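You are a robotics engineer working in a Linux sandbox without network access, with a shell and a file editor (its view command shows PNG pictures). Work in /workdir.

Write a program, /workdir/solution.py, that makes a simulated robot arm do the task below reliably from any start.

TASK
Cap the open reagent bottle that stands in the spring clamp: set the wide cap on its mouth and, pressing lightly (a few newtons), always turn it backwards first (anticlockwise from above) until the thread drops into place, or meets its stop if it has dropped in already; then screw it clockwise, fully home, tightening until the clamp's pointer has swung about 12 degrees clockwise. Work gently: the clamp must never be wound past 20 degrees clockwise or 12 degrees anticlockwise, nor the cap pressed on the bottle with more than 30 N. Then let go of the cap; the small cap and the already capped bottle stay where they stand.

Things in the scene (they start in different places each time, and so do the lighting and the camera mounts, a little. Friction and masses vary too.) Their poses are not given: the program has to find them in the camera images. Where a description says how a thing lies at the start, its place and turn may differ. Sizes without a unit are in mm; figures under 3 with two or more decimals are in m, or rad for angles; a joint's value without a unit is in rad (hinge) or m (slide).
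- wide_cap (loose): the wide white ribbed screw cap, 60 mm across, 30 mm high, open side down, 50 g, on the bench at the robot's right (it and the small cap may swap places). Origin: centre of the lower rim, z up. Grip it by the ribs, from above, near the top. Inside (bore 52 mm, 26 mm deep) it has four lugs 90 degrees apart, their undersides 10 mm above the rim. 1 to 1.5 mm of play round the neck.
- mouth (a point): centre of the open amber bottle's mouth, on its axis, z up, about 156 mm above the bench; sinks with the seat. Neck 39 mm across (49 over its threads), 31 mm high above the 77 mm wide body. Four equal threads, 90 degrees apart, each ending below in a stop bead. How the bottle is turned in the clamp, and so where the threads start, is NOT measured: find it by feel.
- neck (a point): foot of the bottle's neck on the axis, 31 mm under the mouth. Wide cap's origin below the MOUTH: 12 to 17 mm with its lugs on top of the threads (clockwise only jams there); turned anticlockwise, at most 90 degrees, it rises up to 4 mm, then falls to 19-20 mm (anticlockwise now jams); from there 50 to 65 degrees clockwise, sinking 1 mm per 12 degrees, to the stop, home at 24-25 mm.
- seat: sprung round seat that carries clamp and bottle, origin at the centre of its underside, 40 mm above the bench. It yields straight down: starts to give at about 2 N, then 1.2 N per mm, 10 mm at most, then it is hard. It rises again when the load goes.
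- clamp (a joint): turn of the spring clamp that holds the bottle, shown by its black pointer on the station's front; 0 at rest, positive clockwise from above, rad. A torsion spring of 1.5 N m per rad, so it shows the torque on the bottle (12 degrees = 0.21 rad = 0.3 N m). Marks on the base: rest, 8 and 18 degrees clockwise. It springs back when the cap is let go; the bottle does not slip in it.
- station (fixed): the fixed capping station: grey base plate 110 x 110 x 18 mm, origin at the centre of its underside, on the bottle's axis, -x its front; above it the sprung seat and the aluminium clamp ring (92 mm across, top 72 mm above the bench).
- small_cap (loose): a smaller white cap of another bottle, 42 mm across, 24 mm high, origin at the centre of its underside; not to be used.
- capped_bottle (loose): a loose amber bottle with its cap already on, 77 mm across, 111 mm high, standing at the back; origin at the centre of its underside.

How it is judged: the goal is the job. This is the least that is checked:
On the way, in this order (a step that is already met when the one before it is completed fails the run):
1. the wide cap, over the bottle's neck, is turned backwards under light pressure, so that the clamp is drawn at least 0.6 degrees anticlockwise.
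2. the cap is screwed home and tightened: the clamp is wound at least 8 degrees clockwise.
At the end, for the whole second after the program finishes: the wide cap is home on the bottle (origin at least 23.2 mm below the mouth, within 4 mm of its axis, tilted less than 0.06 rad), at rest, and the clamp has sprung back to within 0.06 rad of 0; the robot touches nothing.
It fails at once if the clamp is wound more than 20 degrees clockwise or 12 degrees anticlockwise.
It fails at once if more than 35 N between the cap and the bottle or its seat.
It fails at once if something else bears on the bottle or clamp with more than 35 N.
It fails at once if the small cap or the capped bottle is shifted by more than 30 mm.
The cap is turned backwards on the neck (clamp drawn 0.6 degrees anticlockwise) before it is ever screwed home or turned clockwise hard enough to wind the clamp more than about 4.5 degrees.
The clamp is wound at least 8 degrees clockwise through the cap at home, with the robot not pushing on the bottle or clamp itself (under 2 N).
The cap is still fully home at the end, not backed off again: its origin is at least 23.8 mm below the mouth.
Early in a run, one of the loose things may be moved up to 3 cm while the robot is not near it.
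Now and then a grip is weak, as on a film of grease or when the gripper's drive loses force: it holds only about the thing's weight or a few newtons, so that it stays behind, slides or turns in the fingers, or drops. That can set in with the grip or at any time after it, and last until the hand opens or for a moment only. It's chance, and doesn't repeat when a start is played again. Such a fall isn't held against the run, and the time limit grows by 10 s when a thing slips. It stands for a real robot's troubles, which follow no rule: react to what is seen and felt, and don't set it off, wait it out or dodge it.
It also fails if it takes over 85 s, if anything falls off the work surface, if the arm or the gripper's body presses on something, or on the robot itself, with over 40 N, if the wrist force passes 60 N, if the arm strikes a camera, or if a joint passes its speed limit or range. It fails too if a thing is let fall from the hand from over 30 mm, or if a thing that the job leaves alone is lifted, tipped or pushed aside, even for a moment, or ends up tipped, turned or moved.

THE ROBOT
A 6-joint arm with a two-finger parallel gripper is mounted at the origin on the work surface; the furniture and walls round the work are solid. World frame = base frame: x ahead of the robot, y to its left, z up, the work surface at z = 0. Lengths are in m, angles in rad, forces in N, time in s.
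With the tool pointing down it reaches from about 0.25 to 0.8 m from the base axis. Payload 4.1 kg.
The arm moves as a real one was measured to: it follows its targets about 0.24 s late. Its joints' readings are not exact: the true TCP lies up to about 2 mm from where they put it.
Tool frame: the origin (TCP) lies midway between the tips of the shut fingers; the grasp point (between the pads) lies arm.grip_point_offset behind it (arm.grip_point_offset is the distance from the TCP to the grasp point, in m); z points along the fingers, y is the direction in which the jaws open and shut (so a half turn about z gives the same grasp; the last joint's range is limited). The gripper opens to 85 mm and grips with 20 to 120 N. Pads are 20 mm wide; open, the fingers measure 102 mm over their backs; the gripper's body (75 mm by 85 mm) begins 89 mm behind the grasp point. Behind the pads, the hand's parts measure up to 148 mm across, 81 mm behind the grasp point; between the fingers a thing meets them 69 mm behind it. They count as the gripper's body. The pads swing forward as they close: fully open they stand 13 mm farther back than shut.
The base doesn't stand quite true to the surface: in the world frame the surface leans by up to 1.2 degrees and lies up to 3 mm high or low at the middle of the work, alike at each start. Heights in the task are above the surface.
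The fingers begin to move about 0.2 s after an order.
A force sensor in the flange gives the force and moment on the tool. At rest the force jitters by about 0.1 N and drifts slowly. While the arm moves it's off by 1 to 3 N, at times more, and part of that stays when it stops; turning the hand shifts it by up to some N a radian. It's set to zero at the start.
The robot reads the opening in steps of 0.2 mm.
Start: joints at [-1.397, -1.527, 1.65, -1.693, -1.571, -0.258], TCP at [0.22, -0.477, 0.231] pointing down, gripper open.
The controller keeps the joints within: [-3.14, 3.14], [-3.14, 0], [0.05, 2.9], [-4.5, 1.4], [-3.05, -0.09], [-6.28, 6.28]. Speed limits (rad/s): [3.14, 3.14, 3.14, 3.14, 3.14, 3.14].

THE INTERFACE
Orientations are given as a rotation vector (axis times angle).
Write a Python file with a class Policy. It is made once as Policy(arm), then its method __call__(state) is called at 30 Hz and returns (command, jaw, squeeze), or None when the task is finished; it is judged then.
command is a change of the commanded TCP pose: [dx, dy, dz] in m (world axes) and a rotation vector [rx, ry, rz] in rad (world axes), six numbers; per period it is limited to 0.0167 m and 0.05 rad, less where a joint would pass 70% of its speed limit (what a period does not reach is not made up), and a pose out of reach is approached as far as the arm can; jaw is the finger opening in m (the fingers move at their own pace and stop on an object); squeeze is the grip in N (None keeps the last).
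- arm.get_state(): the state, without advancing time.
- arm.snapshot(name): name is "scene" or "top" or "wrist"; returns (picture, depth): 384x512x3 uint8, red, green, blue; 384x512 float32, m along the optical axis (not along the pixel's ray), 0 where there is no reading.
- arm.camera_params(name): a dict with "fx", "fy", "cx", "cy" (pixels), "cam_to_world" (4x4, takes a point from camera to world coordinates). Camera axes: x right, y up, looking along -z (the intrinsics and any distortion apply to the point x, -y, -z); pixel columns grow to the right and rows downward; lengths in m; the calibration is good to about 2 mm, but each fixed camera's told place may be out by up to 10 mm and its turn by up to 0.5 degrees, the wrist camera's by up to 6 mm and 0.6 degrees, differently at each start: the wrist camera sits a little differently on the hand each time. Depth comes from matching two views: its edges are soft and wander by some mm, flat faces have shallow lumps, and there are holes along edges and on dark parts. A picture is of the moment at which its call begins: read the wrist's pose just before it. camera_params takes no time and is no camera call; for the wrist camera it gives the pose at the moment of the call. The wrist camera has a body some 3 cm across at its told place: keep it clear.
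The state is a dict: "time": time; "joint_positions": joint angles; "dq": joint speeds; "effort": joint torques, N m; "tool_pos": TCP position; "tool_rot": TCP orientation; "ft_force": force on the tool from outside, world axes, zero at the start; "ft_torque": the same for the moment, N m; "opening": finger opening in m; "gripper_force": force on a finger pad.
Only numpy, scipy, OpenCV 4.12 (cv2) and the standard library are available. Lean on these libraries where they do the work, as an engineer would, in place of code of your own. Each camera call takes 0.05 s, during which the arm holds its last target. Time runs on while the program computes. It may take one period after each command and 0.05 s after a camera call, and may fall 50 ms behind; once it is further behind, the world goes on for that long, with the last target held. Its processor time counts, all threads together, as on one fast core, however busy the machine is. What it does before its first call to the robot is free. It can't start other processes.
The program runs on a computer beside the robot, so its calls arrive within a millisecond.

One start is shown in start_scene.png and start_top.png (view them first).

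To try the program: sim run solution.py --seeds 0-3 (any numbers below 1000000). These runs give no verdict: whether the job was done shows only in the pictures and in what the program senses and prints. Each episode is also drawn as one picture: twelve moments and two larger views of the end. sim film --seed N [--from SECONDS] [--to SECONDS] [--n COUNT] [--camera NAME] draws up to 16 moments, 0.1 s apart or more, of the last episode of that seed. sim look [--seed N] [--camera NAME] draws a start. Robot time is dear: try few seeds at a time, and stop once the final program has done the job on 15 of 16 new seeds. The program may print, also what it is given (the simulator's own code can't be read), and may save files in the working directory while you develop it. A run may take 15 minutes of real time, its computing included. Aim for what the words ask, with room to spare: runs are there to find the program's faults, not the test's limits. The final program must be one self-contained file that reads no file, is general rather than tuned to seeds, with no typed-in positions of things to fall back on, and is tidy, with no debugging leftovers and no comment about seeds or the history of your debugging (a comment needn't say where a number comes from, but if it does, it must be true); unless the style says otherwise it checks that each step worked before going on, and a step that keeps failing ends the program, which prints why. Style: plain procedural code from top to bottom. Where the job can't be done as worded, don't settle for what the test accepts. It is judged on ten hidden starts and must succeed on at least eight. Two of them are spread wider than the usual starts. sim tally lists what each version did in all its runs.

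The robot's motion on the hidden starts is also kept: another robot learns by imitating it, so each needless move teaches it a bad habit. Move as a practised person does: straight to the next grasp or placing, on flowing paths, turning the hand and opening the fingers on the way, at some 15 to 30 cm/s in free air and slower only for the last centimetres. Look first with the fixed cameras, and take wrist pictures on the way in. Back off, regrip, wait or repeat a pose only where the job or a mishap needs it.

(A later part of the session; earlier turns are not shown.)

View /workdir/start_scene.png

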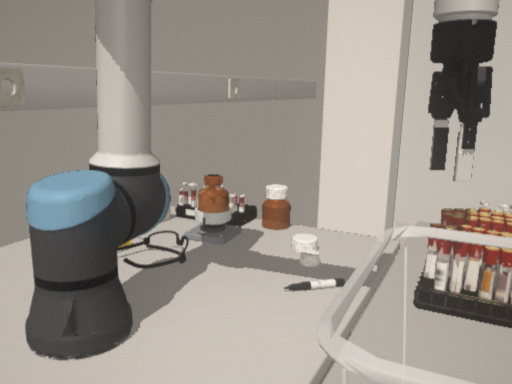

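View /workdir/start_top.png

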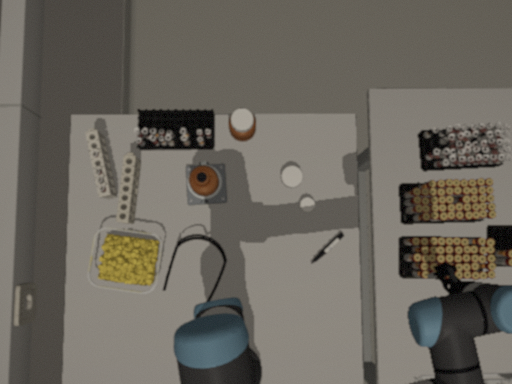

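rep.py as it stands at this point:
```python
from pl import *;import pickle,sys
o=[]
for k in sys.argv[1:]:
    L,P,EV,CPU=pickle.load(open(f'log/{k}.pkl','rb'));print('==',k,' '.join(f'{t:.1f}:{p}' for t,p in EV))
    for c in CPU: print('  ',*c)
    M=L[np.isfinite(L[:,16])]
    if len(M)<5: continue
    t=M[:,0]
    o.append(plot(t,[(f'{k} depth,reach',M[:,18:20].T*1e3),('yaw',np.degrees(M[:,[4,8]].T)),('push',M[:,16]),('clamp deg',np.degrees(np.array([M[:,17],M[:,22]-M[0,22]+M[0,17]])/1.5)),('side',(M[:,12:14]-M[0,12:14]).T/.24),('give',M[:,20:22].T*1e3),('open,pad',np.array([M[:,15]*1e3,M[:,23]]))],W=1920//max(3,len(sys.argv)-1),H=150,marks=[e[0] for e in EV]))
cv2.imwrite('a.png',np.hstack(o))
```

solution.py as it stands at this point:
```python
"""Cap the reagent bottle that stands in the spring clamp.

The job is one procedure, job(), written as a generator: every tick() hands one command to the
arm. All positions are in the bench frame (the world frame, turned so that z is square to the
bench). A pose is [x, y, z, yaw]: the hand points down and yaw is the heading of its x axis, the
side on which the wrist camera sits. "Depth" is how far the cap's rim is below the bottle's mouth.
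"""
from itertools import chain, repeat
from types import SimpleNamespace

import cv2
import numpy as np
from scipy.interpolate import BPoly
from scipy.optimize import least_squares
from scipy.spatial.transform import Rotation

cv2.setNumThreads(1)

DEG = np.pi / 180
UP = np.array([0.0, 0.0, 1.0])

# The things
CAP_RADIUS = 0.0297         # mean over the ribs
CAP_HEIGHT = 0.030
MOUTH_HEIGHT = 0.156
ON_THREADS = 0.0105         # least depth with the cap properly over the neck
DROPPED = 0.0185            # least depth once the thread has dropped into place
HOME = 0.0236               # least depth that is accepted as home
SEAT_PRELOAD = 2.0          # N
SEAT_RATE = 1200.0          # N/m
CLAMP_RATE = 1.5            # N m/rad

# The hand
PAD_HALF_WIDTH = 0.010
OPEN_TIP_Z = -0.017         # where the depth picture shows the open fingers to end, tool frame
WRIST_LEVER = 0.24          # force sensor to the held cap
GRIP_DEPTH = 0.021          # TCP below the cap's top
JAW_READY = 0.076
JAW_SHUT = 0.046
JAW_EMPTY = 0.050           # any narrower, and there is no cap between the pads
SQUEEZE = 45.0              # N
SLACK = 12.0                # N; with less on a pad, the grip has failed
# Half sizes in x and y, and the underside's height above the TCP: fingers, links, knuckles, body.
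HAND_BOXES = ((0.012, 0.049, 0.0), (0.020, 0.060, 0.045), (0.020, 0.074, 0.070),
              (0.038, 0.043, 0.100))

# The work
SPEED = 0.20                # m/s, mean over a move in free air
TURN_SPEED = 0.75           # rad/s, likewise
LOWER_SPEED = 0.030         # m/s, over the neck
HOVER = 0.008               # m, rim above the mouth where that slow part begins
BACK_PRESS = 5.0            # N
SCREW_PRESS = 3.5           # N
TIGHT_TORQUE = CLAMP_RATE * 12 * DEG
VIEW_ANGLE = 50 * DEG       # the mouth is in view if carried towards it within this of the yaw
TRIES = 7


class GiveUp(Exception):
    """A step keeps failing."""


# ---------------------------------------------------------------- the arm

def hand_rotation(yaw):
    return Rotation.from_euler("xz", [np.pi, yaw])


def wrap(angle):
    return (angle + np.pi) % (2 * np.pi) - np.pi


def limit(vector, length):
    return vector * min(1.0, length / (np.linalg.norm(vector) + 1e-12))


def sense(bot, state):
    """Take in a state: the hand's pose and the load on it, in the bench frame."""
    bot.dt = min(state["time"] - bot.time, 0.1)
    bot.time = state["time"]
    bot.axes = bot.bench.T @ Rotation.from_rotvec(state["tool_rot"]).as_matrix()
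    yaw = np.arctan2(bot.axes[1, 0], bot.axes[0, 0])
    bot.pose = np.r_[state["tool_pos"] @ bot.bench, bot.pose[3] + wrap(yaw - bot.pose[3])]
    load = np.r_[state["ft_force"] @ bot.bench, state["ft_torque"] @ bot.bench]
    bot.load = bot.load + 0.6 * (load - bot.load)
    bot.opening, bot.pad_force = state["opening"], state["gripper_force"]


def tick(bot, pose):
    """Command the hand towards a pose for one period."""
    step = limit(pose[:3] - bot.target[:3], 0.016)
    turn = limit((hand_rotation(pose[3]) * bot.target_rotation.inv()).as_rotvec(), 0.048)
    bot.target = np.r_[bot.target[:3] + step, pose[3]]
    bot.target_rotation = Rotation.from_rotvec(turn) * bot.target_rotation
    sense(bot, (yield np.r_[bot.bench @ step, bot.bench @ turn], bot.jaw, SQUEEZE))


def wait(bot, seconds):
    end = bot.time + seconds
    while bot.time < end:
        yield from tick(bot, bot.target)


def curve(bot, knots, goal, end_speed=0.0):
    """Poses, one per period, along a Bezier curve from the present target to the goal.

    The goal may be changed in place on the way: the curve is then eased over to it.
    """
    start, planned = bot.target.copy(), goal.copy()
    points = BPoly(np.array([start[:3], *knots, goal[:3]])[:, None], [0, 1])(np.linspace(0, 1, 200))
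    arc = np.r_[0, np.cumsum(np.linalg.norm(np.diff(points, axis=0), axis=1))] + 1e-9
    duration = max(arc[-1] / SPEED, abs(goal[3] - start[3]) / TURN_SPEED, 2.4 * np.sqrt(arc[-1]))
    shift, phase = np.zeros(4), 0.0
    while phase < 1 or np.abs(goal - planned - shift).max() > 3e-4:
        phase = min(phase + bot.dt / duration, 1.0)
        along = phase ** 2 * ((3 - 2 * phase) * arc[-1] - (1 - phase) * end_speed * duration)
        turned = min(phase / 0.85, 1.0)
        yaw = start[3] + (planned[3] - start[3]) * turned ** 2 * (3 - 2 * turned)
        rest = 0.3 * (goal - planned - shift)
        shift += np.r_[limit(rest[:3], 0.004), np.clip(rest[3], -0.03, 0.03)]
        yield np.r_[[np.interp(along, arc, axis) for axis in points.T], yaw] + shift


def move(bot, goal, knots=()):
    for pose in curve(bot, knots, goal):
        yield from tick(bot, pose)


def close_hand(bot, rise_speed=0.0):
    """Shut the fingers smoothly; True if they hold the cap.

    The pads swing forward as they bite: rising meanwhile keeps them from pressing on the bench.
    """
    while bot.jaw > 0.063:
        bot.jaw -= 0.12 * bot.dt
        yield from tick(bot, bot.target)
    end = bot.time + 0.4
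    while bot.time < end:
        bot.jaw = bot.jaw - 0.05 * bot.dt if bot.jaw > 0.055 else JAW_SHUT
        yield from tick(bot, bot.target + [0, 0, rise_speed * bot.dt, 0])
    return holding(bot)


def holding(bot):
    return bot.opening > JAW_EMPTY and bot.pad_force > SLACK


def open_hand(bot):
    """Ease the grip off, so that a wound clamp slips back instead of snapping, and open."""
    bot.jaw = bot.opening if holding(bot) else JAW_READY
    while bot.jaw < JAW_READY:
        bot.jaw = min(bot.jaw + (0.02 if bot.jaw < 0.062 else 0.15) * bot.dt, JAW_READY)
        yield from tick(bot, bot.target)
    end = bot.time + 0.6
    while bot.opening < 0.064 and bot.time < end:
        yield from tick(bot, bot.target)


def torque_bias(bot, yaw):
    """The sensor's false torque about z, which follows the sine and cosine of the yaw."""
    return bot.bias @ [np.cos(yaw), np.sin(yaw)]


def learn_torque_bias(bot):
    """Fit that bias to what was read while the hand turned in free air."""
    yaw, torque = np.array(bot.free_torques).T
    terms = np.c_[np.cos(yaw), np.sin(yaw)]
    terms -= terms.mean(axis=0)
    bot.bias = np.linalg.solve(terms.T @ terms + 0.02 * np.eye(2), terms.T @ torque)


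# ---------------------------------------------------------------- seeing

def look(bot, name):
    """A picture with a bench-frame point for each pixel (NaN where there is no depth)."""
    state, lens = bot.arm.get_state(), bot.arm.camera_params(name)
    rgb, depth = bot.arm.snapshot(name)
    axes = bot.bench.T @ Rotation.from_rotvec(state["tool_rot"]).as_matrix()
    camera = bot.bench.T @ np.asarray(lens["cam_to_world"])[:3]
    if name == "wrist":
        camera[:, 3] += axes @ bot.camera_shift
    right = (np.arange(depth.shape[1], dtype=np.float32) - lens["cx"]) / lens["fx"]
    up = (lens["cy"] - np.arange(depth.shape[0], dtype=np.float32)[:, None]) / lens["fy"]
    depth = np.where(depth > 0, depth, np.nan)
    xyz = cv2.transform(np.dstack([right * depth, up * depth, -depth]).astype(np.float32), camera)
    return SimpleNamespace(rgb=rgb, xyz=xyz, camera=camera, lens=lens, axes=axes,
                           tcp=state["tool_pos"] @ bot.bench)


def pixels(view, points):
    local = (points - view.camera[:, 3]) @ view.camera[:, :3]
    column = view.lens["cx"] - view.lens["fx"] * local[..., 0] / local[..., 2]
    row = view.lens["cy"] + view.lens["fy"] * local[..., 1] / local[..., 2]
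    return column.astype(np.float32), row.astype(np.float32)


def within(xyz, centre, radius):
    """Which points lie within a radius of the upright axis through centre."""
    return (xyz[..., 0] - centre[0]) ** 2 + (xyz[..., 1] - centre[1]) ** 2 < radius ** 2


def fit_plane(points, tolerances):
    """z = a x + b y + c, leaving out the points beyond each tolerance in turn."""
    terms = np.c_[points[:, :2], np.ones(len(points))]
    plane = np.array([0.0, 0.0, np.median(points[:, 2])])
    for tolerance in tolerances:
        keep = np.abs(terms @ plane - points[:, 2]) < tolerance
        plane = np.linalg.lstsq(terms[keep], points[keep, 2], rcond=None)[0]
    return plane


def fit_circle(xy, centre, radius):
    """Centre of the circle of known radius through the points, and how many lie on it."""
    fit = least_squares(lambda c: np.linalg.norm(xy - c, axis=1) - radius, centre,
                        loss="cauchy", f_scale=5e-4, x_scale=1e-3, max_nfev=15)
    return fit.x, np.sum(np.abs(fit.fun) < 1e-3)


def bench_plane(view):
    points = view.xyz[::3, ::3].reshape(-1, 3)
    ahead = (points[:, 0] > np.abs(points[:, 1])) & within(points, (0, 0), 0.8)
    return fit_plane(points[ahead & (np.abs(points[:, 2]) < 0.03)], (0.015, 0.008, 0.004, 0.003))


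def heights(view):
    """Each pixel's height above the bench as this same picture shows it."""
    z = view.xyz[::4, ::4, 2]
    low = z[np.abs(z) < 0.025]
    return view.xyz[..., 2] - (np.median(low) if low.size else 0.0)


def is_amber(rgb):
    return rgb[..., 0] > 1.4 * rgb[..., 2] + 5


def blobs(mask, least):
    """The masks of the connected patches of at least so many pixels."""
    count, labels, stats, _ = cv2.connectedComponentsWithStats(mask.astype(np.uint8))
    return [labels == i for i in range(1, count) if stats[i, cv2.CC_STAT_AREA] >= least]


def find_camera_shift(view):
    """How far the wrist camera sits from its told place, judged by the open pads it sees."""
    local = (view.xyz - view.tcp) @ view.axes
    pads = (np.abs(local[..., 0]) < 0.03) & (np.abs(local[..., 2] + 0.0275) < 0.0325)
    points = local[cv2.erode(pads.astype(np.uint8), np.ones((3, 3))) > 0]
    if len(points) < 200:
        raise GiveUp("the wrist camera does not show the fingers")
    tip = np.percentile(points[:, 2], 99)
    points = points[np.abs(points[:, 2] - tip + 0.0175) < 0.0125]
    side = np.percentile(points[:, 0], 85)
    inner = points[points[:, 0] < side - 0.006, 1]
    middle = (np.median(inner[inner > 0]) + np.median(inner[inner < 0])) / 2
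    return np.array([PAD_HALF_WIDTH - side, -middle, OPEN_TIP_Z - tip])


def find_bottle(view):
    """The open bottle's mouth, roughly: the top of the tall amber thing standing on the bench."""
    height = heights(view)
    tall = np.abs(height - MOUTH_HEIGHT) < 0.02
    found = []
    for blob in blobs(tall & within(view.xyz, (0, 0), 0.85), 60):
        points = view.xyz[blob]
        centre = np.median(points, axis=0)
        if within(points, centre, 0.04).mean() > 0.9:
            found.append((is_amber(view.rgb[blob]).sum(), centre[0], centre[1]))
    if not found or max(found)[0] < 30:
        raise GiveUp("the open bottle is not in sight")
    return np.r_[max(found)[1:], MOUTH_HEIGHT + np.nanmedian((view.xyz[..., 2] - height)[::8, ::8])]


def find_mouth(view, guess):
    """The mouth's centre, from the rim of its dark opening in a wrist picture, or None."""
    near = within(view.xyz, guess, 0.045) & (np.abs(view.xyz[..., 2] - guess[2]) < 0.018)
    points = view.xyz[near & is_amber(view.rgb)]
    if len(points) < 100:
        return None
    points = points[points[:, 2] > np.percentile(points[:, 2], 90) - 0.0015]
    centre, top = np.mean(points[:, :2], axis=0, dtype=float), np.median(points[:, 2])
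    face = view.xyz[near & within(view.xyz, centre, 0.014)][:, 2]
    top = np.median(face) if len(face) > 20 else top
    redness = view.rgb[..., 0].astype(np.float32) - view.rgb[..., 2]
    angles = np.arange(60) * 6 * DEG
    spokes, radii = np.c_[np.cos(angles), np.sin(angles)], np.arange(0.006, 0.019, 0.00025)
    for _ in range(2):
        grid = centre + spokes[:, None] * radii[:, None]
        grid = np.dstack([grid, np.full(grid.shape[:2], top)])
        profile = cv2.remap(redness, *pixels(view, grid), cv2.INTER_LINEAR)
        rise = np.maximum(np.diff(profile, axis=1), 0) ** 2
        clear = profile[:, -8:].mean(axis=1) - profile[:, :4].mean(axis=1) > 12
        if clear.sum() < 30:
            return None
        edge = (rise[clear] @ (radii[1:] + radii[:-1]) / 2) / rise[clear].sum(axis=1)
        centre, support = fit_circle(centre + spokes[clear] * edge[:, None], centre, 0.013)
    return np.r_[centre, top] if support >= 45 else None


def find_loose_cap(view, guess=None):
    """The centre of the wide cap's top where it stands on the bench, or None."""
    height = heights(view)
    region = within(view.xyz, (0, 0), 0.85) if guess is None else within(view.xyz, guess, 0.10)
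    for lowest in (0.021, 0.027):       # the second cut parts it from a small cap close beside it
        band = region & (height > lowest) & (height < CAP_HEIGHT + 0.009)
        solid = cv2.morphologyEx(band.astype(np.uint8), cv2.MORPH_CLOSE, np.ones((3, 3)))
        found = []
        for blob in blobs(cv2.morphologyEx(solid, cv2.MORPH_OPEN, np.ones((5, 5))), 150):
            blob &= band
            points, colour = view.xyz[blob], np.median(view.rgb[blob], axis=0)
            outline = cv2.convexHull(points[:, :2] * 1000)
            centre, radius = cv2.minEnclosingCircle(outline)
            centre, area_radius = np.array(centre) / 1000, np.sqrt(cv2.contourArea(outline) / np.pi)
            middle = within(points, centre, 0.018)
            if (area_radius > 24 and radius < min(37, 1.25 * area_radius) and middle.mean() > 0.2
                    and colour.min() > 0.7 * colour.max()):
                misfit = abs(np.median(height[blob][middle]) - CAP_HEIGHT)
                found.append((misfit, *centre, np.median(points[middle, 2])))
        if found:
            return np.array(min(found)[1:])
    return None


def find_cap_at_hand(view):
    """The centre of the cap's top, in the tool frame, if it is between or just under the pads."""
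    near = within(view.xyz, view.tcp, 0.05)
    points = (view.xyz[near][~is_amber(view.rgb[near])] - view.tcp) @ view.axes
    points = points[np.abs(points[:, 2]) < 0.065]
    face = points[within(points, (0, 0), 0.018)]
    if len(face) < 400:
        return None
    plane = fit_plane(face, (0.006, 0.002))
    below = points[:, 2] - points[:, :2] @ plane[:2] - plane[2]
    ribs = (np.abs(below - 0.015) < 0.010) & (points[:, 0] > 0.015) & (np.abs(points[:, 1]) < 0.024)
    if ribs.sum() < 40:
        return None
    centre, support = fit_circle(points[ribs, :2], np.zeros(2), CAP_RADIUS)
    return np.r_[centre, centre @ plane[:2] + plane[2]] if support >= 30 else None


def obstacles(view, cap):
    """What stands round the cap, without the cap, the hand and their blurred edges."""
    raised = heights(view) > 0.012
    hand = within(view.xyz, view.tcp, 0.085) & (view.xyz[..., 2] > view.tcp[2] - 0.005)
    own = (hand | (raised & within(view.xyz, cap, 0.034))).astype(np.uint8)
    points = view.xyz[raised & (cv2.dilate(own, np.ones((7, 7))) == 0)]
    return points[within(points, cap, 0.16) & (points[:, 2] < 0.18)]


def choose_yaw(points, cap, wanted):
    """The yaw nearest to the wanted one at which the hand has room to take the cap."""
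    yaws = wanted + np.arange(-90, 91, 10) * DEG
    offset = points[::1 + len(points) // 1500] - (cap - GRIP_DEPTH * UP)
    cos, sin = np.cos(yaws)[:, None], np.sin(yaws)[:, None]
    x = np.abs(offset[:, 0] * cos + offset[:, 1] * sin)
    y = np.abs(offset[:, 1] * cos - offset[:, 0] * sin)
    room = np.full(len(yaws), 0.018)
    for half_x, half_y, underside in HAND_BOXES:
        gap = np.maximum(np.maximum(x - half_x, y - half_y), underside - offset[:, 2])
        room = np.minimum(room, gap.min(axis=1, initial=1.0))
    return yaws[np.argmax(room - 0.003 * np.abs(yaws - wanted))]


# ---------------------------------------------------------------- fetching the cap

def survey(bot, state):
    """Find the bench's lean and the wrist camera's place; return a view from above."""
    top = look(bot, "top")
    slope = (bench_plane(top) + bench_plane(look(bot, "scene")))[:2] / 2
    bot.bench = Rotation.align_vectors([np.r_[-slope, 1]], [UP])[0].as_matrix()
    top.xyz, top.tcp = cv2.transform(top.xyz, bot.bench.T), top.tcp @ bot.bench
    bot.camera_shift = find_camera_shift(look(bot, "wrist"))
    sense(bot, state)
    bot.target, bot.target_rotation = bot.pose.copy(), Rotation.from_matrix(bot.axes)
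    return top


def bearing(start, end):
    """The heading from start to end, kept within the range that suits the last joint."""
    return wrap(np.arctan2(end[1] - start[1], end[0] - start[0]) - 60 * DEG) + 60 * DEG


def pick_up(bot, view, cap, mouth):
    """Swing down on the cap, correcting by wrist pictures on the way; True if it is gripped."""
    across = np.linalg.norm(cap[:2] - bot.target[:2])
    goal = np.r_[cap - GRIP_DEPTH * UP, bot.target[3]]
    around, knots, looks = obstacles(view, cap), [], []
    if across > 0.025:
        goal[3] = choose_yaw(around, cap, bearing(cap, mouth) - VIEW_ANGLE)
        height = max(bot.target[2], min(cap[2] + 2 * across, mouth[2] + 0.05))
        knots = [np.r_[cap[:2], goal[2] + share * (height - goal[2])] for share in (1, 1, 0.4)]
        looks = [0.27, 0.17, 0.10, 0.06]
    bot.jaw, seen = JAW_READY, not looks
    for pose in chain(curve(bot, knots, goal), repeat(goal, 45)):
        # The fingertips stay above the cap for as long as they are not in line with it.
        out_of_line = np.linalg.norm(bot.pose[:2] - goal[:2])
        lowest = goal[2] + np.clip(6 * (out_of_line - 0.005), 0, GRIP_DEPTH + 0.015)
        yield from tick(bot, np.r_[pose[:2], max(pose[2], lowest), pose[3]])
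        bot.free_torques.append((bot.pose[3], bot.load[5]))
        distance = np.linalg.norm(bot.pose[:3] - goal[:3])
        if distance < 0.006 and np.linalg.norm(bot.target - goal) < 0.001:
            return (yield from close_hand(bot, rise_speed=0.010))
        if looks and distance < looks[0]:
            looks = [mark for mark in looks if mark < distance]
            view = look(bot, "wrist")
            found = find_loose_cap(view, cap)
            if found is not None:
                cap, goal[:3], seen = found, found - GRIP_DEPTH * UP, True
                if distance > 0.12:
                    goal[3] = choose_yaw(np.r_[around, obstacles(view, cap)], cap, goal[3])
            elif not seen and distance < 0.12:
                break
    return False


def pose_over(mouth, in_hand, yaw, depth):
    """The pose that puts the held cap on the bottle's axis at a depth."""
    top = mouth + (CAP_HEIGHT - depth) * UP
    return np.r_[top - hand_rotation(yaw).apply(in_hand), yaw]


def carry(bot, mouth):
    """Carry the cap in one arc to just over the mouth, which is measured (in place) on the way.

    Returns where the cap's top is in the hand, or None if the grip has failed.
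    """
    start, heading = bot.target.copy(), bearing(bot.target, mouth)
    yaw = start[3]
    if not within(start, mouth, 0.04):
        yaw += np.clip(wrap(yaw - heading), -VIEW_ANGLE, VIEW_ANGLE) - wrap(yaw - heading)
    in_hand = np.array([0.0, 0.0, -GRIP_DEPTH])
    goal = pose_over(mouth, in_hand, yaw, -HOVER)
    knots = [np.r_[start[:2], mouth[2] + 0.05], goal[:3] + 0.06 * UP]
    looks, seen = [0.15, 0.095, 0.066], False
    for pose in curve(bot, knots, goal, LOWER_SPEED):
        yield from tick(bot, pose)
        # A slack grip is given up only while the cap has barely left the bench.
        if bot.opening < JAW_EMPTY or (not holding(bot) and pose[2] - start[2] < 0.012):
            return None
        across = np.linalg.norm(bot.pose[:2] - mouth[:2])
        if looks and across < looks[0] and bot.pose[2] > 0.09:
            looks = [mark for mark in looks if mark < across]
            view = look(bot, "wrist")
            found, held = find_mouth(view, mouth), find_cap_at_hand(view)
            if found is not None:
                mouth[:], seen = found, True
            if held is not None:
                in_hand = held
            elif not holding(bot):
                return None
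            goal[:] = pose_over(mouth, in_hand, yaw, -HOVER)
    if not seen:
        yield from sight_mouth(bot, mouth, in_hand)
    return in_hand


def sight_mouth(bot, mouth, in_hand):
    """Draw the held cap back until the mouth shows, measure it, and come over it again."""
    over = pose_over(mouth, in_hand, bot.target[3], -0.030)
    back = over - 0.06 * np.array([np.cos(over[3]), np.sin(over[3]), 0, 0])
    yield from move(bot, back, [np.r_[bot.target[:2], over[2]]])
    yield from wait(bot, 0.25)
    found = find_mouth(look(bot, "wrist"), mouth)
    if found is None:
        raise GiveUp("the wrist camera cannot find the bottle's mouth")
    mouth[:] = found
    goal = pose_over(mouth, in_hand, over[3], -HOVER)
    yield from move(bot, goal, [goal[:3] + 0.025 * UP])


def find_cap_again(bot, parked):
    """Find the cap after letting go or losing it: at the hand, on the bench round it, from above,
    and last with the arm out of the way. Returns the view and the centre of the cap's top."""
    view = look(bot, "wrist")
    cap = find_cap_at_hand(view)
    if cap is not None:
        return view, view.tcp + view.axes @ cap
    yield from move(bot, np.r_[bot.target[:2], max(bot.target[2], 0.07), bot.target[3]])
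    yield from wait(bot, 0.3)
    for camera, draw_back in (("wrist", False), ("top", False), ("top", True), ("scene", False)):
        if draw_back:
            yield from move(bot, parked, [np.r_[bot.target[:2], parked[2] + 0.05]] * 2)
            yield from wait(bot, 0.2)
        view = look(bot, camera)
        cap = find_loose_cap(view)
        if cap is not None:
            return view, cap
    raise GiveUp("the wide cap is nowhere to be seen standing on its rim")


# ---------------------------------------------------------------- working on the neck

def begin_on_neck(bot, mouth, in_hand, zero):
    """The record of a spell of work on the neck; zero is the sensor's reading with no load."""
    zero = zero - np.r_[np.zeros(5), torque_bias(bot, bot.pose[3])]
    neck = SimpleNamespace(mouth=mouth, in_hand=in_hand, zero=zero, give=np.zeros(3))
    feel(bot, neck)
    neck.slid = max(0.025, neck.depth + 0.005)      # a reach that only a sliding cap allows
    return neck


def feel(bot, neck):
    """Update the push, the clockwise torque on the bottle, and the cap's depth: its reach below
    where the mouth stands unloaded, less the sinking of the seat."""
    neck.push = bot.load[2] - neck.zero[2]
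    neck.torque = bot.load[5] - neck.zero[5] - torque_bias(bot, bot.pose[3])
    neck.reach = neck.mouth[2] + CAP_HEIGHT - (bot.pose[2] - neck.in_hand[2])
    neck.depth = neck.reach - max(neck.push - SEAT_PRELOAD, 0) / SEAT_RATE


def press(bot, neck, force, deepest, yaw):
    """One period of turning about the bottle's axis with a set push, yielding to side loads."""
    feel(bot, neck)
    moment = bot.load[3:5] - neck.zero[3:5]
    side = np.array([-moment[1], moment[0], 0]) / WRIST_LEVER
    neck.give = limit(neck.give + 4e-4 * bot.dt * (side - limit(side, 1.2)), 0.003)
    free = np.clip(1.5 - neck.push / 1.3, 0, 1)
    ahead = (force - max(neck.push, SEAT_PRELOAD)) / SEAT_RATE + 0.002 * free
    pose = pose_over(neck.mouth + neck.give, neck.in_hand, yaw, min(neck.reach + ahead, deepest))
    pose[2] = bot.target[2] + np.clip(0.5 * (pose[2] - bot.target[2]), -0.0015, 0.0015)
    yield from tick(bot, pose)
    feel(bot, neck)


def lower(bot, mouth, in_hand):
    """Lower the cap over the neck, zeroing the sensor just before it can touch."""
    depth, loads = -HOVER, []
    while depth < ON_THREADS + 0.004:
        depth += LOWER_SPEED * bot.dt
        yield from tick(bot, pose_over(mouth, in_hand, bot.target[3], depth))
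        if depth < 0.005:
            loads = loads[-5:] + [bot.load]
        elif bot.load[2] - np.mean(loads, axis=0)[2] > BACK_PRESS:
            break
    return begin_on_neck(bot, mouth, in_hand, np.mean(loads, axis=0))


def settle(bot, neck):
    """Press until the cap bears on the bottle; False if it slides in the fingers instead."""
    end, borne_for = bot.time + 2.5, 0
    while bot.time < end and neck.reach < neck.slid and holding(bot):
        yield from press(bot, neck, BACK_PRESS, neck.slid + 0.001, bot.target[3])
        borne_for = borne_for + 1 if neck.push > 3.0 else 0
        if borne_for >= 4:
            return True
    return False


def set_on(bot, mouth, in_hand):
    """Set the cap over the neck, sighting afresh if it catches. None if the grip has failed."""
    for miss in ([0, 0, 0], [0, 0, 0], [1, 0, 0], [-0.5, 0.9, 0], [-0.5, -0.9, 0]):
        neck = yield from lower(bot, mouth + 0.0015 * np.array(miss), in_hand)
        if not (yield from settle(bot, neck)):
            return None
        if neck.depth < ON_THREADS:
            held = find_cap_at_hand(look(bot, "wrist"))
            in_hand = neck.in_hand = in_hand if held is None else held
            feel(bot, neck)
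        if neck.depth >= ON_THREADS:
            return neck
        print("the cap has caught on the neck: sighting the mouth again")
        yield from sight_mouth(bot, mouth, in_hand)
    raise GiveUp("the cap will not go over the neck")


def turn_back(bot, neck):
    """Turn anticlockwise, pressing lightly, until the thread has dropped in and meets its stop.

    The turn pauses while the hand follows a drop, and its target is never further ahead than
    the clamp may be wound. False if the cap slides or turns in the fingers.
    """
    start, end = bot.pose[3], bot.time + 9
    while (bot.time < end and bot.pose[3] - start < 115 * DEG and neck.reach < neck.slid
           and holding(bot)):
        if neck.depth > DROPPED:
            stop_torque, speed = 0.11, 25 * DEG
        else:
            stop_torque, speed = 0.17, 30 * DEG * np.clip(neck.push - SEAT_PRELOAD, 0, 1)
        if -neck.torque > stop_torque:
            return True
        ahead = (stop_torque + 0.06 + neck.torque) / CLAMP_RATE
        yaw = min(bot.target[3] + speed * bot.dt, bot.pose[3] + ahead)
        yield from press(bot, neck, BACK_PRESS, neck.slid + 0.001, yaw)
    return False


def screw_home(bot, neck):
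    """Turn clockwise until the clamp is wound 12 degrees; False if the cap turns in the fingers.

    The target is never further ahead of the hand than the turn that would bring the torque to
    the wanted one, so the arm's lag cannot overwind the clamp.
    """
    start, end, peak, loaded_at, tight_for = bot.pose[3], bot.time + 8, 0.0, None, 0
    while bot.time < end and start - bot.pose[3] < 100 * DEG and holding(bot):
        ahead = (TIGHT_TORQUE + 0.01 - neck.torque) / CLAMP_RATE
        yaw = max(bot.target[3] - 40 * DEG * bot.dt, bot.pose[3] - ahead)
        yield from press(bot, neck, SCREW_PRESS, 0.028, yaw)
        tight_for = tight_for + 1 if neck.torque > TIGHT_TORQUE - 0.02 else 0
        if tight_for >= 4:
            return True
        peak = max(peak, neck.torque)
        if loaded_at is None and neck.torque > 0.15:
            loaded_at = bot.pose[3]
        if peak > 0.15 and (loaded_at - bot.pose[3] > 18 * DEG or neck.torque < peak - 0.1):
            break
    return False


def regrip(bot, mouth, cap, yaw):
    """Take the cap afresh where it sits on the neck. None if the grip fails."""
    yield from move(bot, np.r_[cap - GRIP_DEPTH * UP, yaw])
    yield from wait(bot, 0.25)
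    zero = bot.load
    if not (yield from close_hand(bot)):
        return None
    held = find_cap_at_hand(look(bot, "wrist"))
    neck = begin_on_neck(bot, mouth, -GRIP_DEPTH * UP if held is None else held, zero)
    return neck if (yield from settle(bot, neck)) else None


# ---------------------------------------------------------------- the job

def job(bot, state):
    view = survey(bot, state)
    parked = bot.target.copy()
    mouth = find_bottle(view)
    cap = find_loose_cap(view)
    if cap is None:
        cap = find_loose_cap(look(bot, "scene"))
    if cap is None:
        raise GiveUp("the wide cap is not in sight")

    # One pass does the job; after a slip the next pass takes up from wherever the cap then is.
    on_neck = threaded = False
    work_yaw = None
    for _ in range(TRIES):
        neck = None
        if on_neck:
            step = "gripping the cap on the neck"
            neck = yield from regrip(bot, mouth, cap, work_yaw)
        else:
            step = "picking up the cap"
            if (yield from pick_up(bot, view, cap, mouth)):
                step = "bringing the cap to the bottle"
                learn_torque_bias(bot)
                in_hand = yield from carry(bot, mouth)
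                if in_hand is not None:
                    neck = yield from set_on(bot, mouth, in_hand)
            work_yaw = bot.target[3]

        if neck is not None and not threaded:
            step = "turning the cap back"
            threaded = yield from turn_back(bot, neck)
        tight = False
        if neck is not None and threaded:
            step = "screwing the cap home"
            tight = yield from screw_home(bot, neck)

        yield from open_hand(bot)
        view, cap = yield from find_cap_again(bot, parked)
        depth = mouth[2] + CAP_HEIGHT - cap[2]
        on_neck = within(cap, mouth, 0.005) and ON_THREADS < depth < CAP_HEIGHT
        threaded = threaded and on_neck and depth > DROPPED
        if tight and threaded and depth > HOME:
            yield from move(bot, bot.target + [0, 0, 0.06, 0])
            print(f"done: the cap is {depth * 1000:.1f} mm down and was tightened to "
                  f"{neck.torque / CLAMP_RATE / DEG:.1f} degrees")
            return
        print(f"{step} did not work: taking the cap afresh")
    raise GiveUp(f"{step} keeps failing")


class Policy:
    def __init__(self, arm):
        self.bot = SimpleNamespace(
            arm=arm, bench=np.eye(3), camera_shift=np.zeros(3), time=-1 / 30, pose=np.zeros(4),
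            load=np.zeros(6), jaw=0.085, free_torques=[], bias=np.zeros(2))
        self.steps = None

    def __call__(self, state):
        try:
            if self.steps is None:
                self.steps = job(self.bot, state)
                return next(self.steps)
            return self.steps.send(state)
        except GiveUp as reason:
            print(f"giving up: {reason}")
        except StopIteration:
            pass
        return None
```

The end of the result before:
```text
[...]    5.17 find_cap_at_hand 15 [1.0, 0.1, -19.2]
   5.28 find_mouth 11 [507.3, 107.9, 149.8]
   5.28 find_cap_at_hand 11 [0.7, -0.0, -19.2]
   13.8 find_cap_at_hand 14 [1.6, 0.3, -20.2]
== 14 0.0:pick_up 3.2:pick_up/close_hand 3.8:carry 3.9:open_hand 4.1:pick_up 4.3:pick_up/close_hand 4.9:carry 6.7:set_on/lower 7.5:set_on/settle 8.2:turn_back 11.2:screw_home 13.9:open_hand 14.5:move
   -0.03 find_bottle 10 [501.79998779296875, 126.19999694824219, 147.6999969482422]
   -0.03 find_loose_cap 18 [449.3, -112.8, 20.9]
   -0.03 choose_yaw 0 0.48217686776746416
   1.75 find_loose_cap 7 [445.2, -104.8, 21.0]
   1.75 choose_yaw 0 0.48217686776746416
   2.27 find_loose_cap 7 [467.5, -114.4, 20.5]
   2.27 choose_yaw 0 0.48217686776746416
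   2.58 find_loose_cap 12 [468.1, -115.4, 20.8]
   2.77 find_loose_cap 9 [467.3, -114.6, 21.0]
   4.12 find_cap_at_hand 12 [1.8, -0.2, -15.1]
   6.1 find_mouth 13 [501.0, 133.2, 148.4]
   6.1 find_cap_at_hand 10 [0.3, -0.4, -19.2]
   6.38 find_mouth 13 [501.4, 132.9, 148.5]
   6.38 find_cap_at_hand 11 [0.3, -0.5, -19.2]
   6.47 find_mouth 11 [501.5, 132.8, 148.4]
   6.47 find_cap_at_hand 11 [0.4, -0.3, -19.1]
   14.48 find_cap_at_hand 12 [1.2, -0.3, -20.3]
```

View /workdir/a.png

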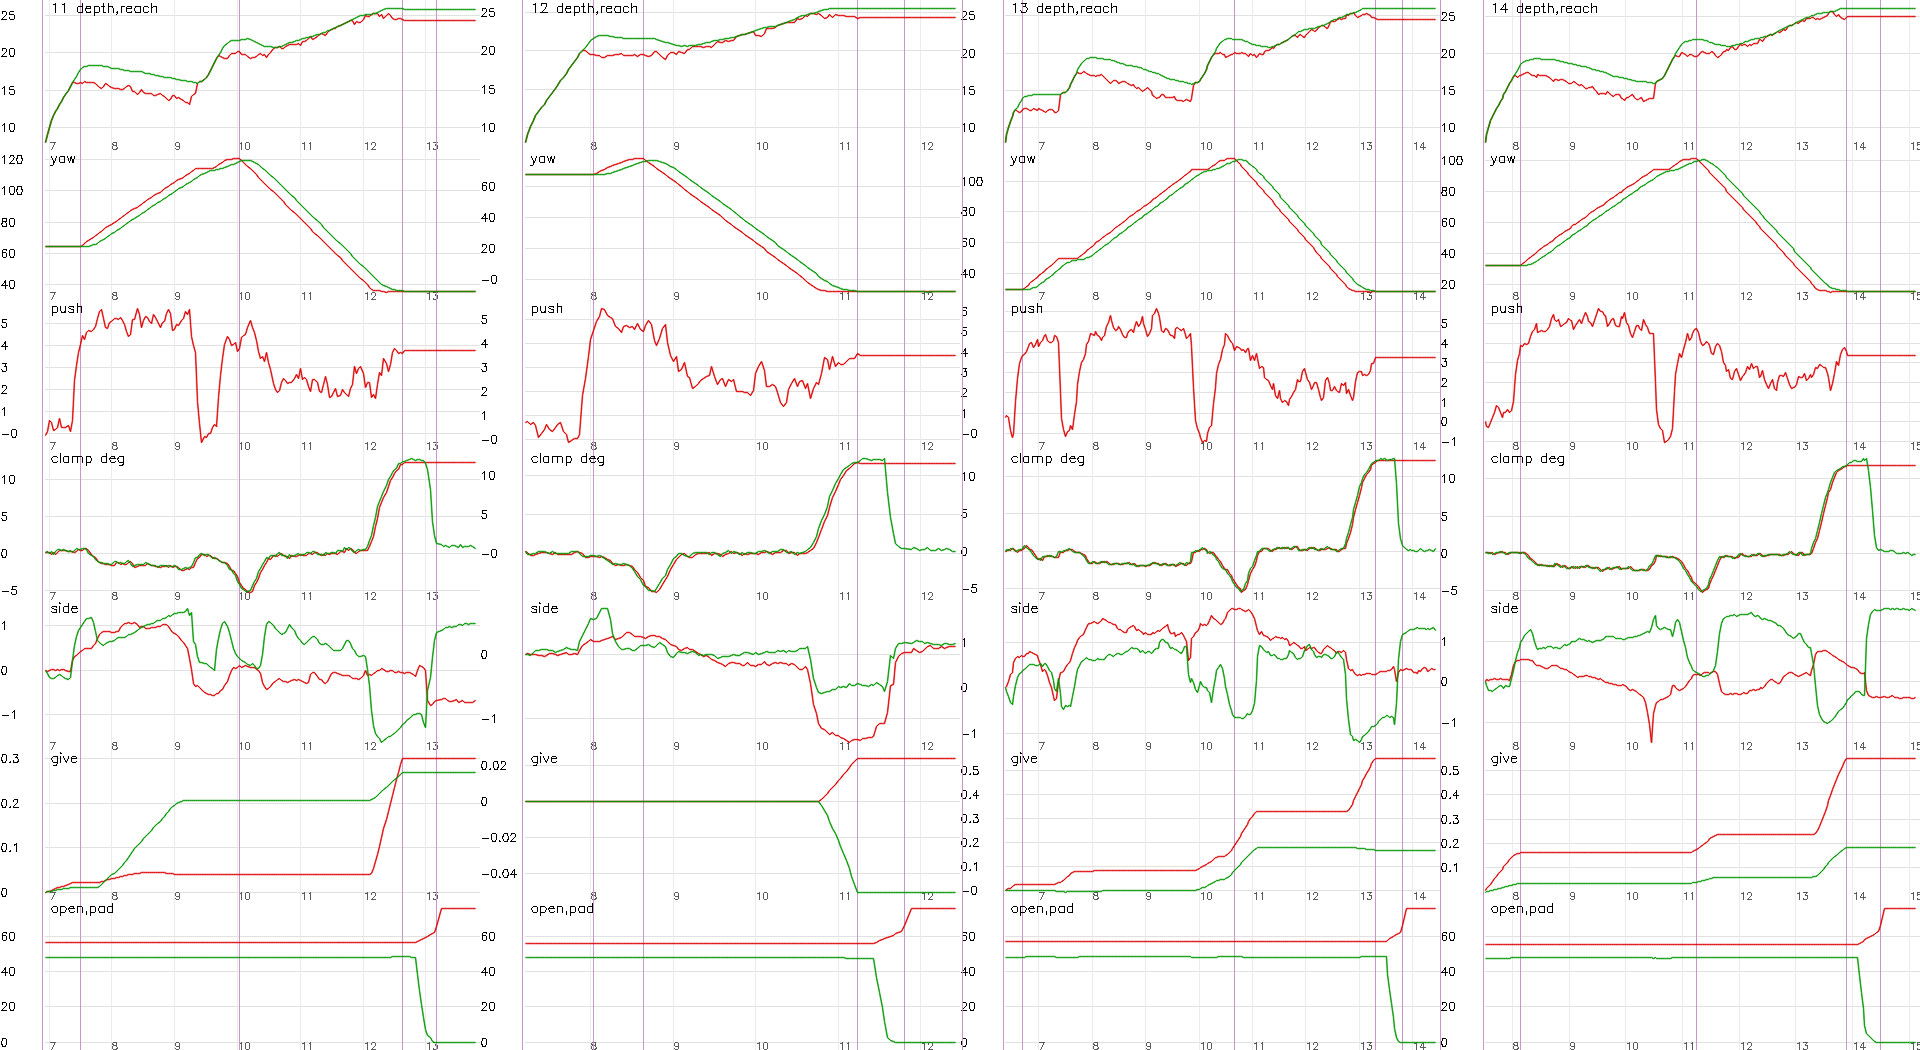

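```bash
cd /workdir; cat > ed.py <<'E'
s=open('solution.py').read()
def rep(a,b):
    global s
    assert s.count(a)==1,a
    s=s.replace(a,b)
def between(a,b,new):
    global s
    i=s.index(a);j=s.index(b,i);s=s[:i]+new+s[j:]
def save(): open('solution.py','w').write(s)
E
python3 - <<'E'
from ed import *
rep("""            if (area_radius > 24 and radius < min(37, 1.25 * area_radius) and middle.mean() > 0.2
                    and colour.min() > 0.7 * colour.max()):
                misfit = abs(np.median(height[blob][middle]) - CAP_HEIGHT)
                found.append((misfit, *centre, np.median(points[middle, 2])))
""","""            disc = area_radius > 24 and radius < min(37, 1.25 * area_radius) and middle.mean() > 0.2
            if disc and colour.min() > 0.7 * colour.max():
                beside = within(view.xyz, centre, 0.06) & ~within(view.xyz, centre, 0.04)
                if np.sum(np.abs(height[beside]) < 0.008) > 0.3 * len(points):      # bare bench
                    misfit = abs(np.median(height[blob][middle]) - CAP_HEIGHT)
                    found.append((misfit, *centre, np.median(points[middle, 2])))
""")
rep(""", ("top", True), ("scene", False)):""",""", ("top", True)):""")
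rep("""find_loose_cap(look(bot, "scene"))""","""find_loose_cap(look(bot, "top"))""")
rep("yield from move(bot, back, [np.r_[bot.target[:2], over[2]]])","yield from move(bot, back, [np.r_[bot.target[:2], over[2]]] * 2)")
rep("""    while depth < ON_THREADS + 0.004:
""","""    while depth < ON_THREADS + 0.004:
""")
rep("""        elif bot.load[2] - np.mean(loads, axis=0)[2] > BACK_PRESS:
            break
""","""        if bot.load[2] - np.mean(loads, axis=0)[2] > BACK_PRESS or bot.opening < JAW_EMPTY:
            break
""")
rep('''def regrip(bot, mouth, cap, yaw):
    """Take the cap afresh where it sits on the neck. None if the grip fails."""
''','''def regrip(bot, mouth, cap, work_yaw):
    """Take the cap afresh where it sits on the neck. None if the grip fails."""
    yaw = np.clip(bot.target[3], work_yaw - 60 * DEG, work_yaw + 60 * DEG)
''')
save()
E
cat > inj.py <<'E'
_S=dict(on=False,done=False,t=None)
if MODE=='miss':
    _fm=find_mouth
    def find_mouth(v,g):
        r=_fm(v,g)
        return r if r is None or len(EV)>4 else r+[.002,-.0015,0]
else:
    _sense=sense
    def sense(bot,st):
        if _S['on'] and FAKE: st=dict(st,gripper_force=45.)
        _sense(bot,st)
    def HOOK(bot,ph):
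        if PH in ph and not _S['done']:
            if _S['t'] is None: _S['t']=bot.time+DELAY
            if bot.time>=_S['t']:
                _S['on']=_S['done']=True;_S['j']=bot.opening+LOOSE;print('inject',bot.time,bot.opening)
        if _S['on']:
            if 'open_hand' in ph: _S['on']=False
            else: bot.jaw=_S['j']
E
mk(){ (cat solution.py devtail.py; echo "MODE='$2';PH='$3';DELAY=$4;FAKE=$5;LOOSE=$6"; cat inj.py) > dev_$1.py; sim run dev_$1.py --seeds $7-$7 | grep -v "drawn\|printed\|1 run"; }
mk a miss x 0 0 0 11; mk b weak settle 0 1 .0016 12; mk c weak turn_back .3 1 .0012 13; mk d weak screw 1.0 1 .0013 14; python3 rep.py 15 16 17 18 | grep "==\|at_hand\|mouth"
```

View /workdir/a.png

```text
seed 11: ran (15.85 s)
  peaks (forces smoothed over 0.04 s; joint_speed as a share of its limit): {'wrist_N': 8.63, 'joint_speed': 0.27}
    done: the cap is 24.5 mm down and was tightened to 12.2 degrees
    log 15
seed 12: ran (16.97 s)
  peaks (forces smoothed over 0.04 s; joint_speed as a share of its limit): {'wrist_N': 11.58, 'joint_speed': 0.22}
    bringing the cap to the bottle did not work: taking the cap afresh
    inject 8.15 0.055047
    done: the cap is 25.1 mm down and was tightened to 12.6 degrees
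    log 16
seed 13: ran (16.05 s)
  peaks (forces smoothed over 0.04 s; joint_speed as a share of its limit): {'wrist_N': 9.33, 'joint_speed': 0.31}
    inject 7.2333 0.056993999999999996
    done: the cap is 24.7 mm down and was tightened to 11.6 degrees
    log 17
seed 14: ran (12.85 s)
  peaks (forces smoothed over 0.04 s; joint_speed as a share of its limit): {'wrist_N': 9.41, 'joint_speed': 0.29}
    inject 8.9 0.056817
    done: the cap is 25.2 mm down and was tightened to 12.1 degrees
    log 18
== 15 0.0:pick_up 3.1:pick_up/close_hand 3.6:carry 6.1:set_on/lower 6.9:set_on/settle 7.5:turn_back 10.8:screw_home 13.4:open_hand 13.9:move
   5.42 find_mouth 30 None
   5.42 find_cap_at_hand 13 [1.1, -0.0, -19.6]
   5.67 find_mouth 14 [444.1, 72.4, 147.7]
   5.67 find_cap_at_hand 11 [1.2, 0.1, -19.6]
   5.78 find_mouth 14 [444.5, 72.0, 148.0]
   5.78 find_cap_at_hand 11 [1.1, -0.0, -19.6]
   13.93 find_cap_at_hand 12 [1.1, -0.1, -21.3]
== 16 0.0:pick_up 3.4:pick_up/close_hand 3.9:carry 4.0:open_hand 4.2:pick_up 4.4:pick_up/close_hand 4.9:carry 7.4:set_on/lower 8.2:set_on/settle 8.9:turn_back 11.9:screw_home 14.6:open_hand 15.1:move
   4.25 find_cap_at_hand 8 [-0.0, -0.1, -16.7]
   6.7 find_mouth 13 [357.7, 228.7, 147.4]
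   6.7 find_cap_at_hand 11 [0.1, -0.3, -18.1]
   6.92 find_mouth 15 [357.9, 228.8, 147.3]
   6.92 find_cap_at_hand 12 [0.1, -0.4, -18.1]
   7.07 find_mouth 10 [358.2, 228.7, 147.2]
   7.07 find_cap_at_hand 10 [0.0, -0.3, -18.1]
   15.05 find_cap_at_hand 11 [0.7, 0.0, -20.0]
== 17 0.0:pick_up 3.0:pick_up/close_hand 3.6:carry 5.7:set_on/lower 6.5:set_on/settle 6.9:turn_back 11.1:screw_home 13.7:open_hand 14.1:move
   5.08 find_mouth 14 [468.9, 1.7, 144.9]
   5.08 find_cap_at_hand 13 [1.0, 0.1, -19.6]
   5.3 find_mouth 13 [469.3, 1.6, 144.9]
   5.3 find_cap_at_hand 12 [1.0, -0.3, -19.6]
   5.42 find_mouth 12 [469.5, 1.4, 144.9]
   5.42 find_cap_at_hand 12 [0.9, -0.1, -19.7]
   14.13 find_cap_at_hand 10 [1.1, 0.1, -21.8]
== 18 0.0:pick_up 3.4:pick_up/close_hand 3.9:carry 5.8:set_on/lower 6.5:set_on/settle 7.4:turn_back 7.9:screw_home 10.5:open_hand 10.9:move
   5.15 find_mouth 25 [421.7, -66.0, 148.2]
   5.15 find_cap_at_hand 13 [0.8, 0.0, -19.5]
   5.33 find_mouth 16 [421.9, -65.9, 148.0]
   5.33 find_cap_at_hand 11 [0.7, 0.1, -19.5]
   5.48 find_mouth 14 [422.1, -65.9, 147.8]
   5.48 find_cap_at_hand 12 [0.7, 0.0, -19.5]
   10.93 find_cap_at_hand 13 [1.3, 0.2, -21.6]
```

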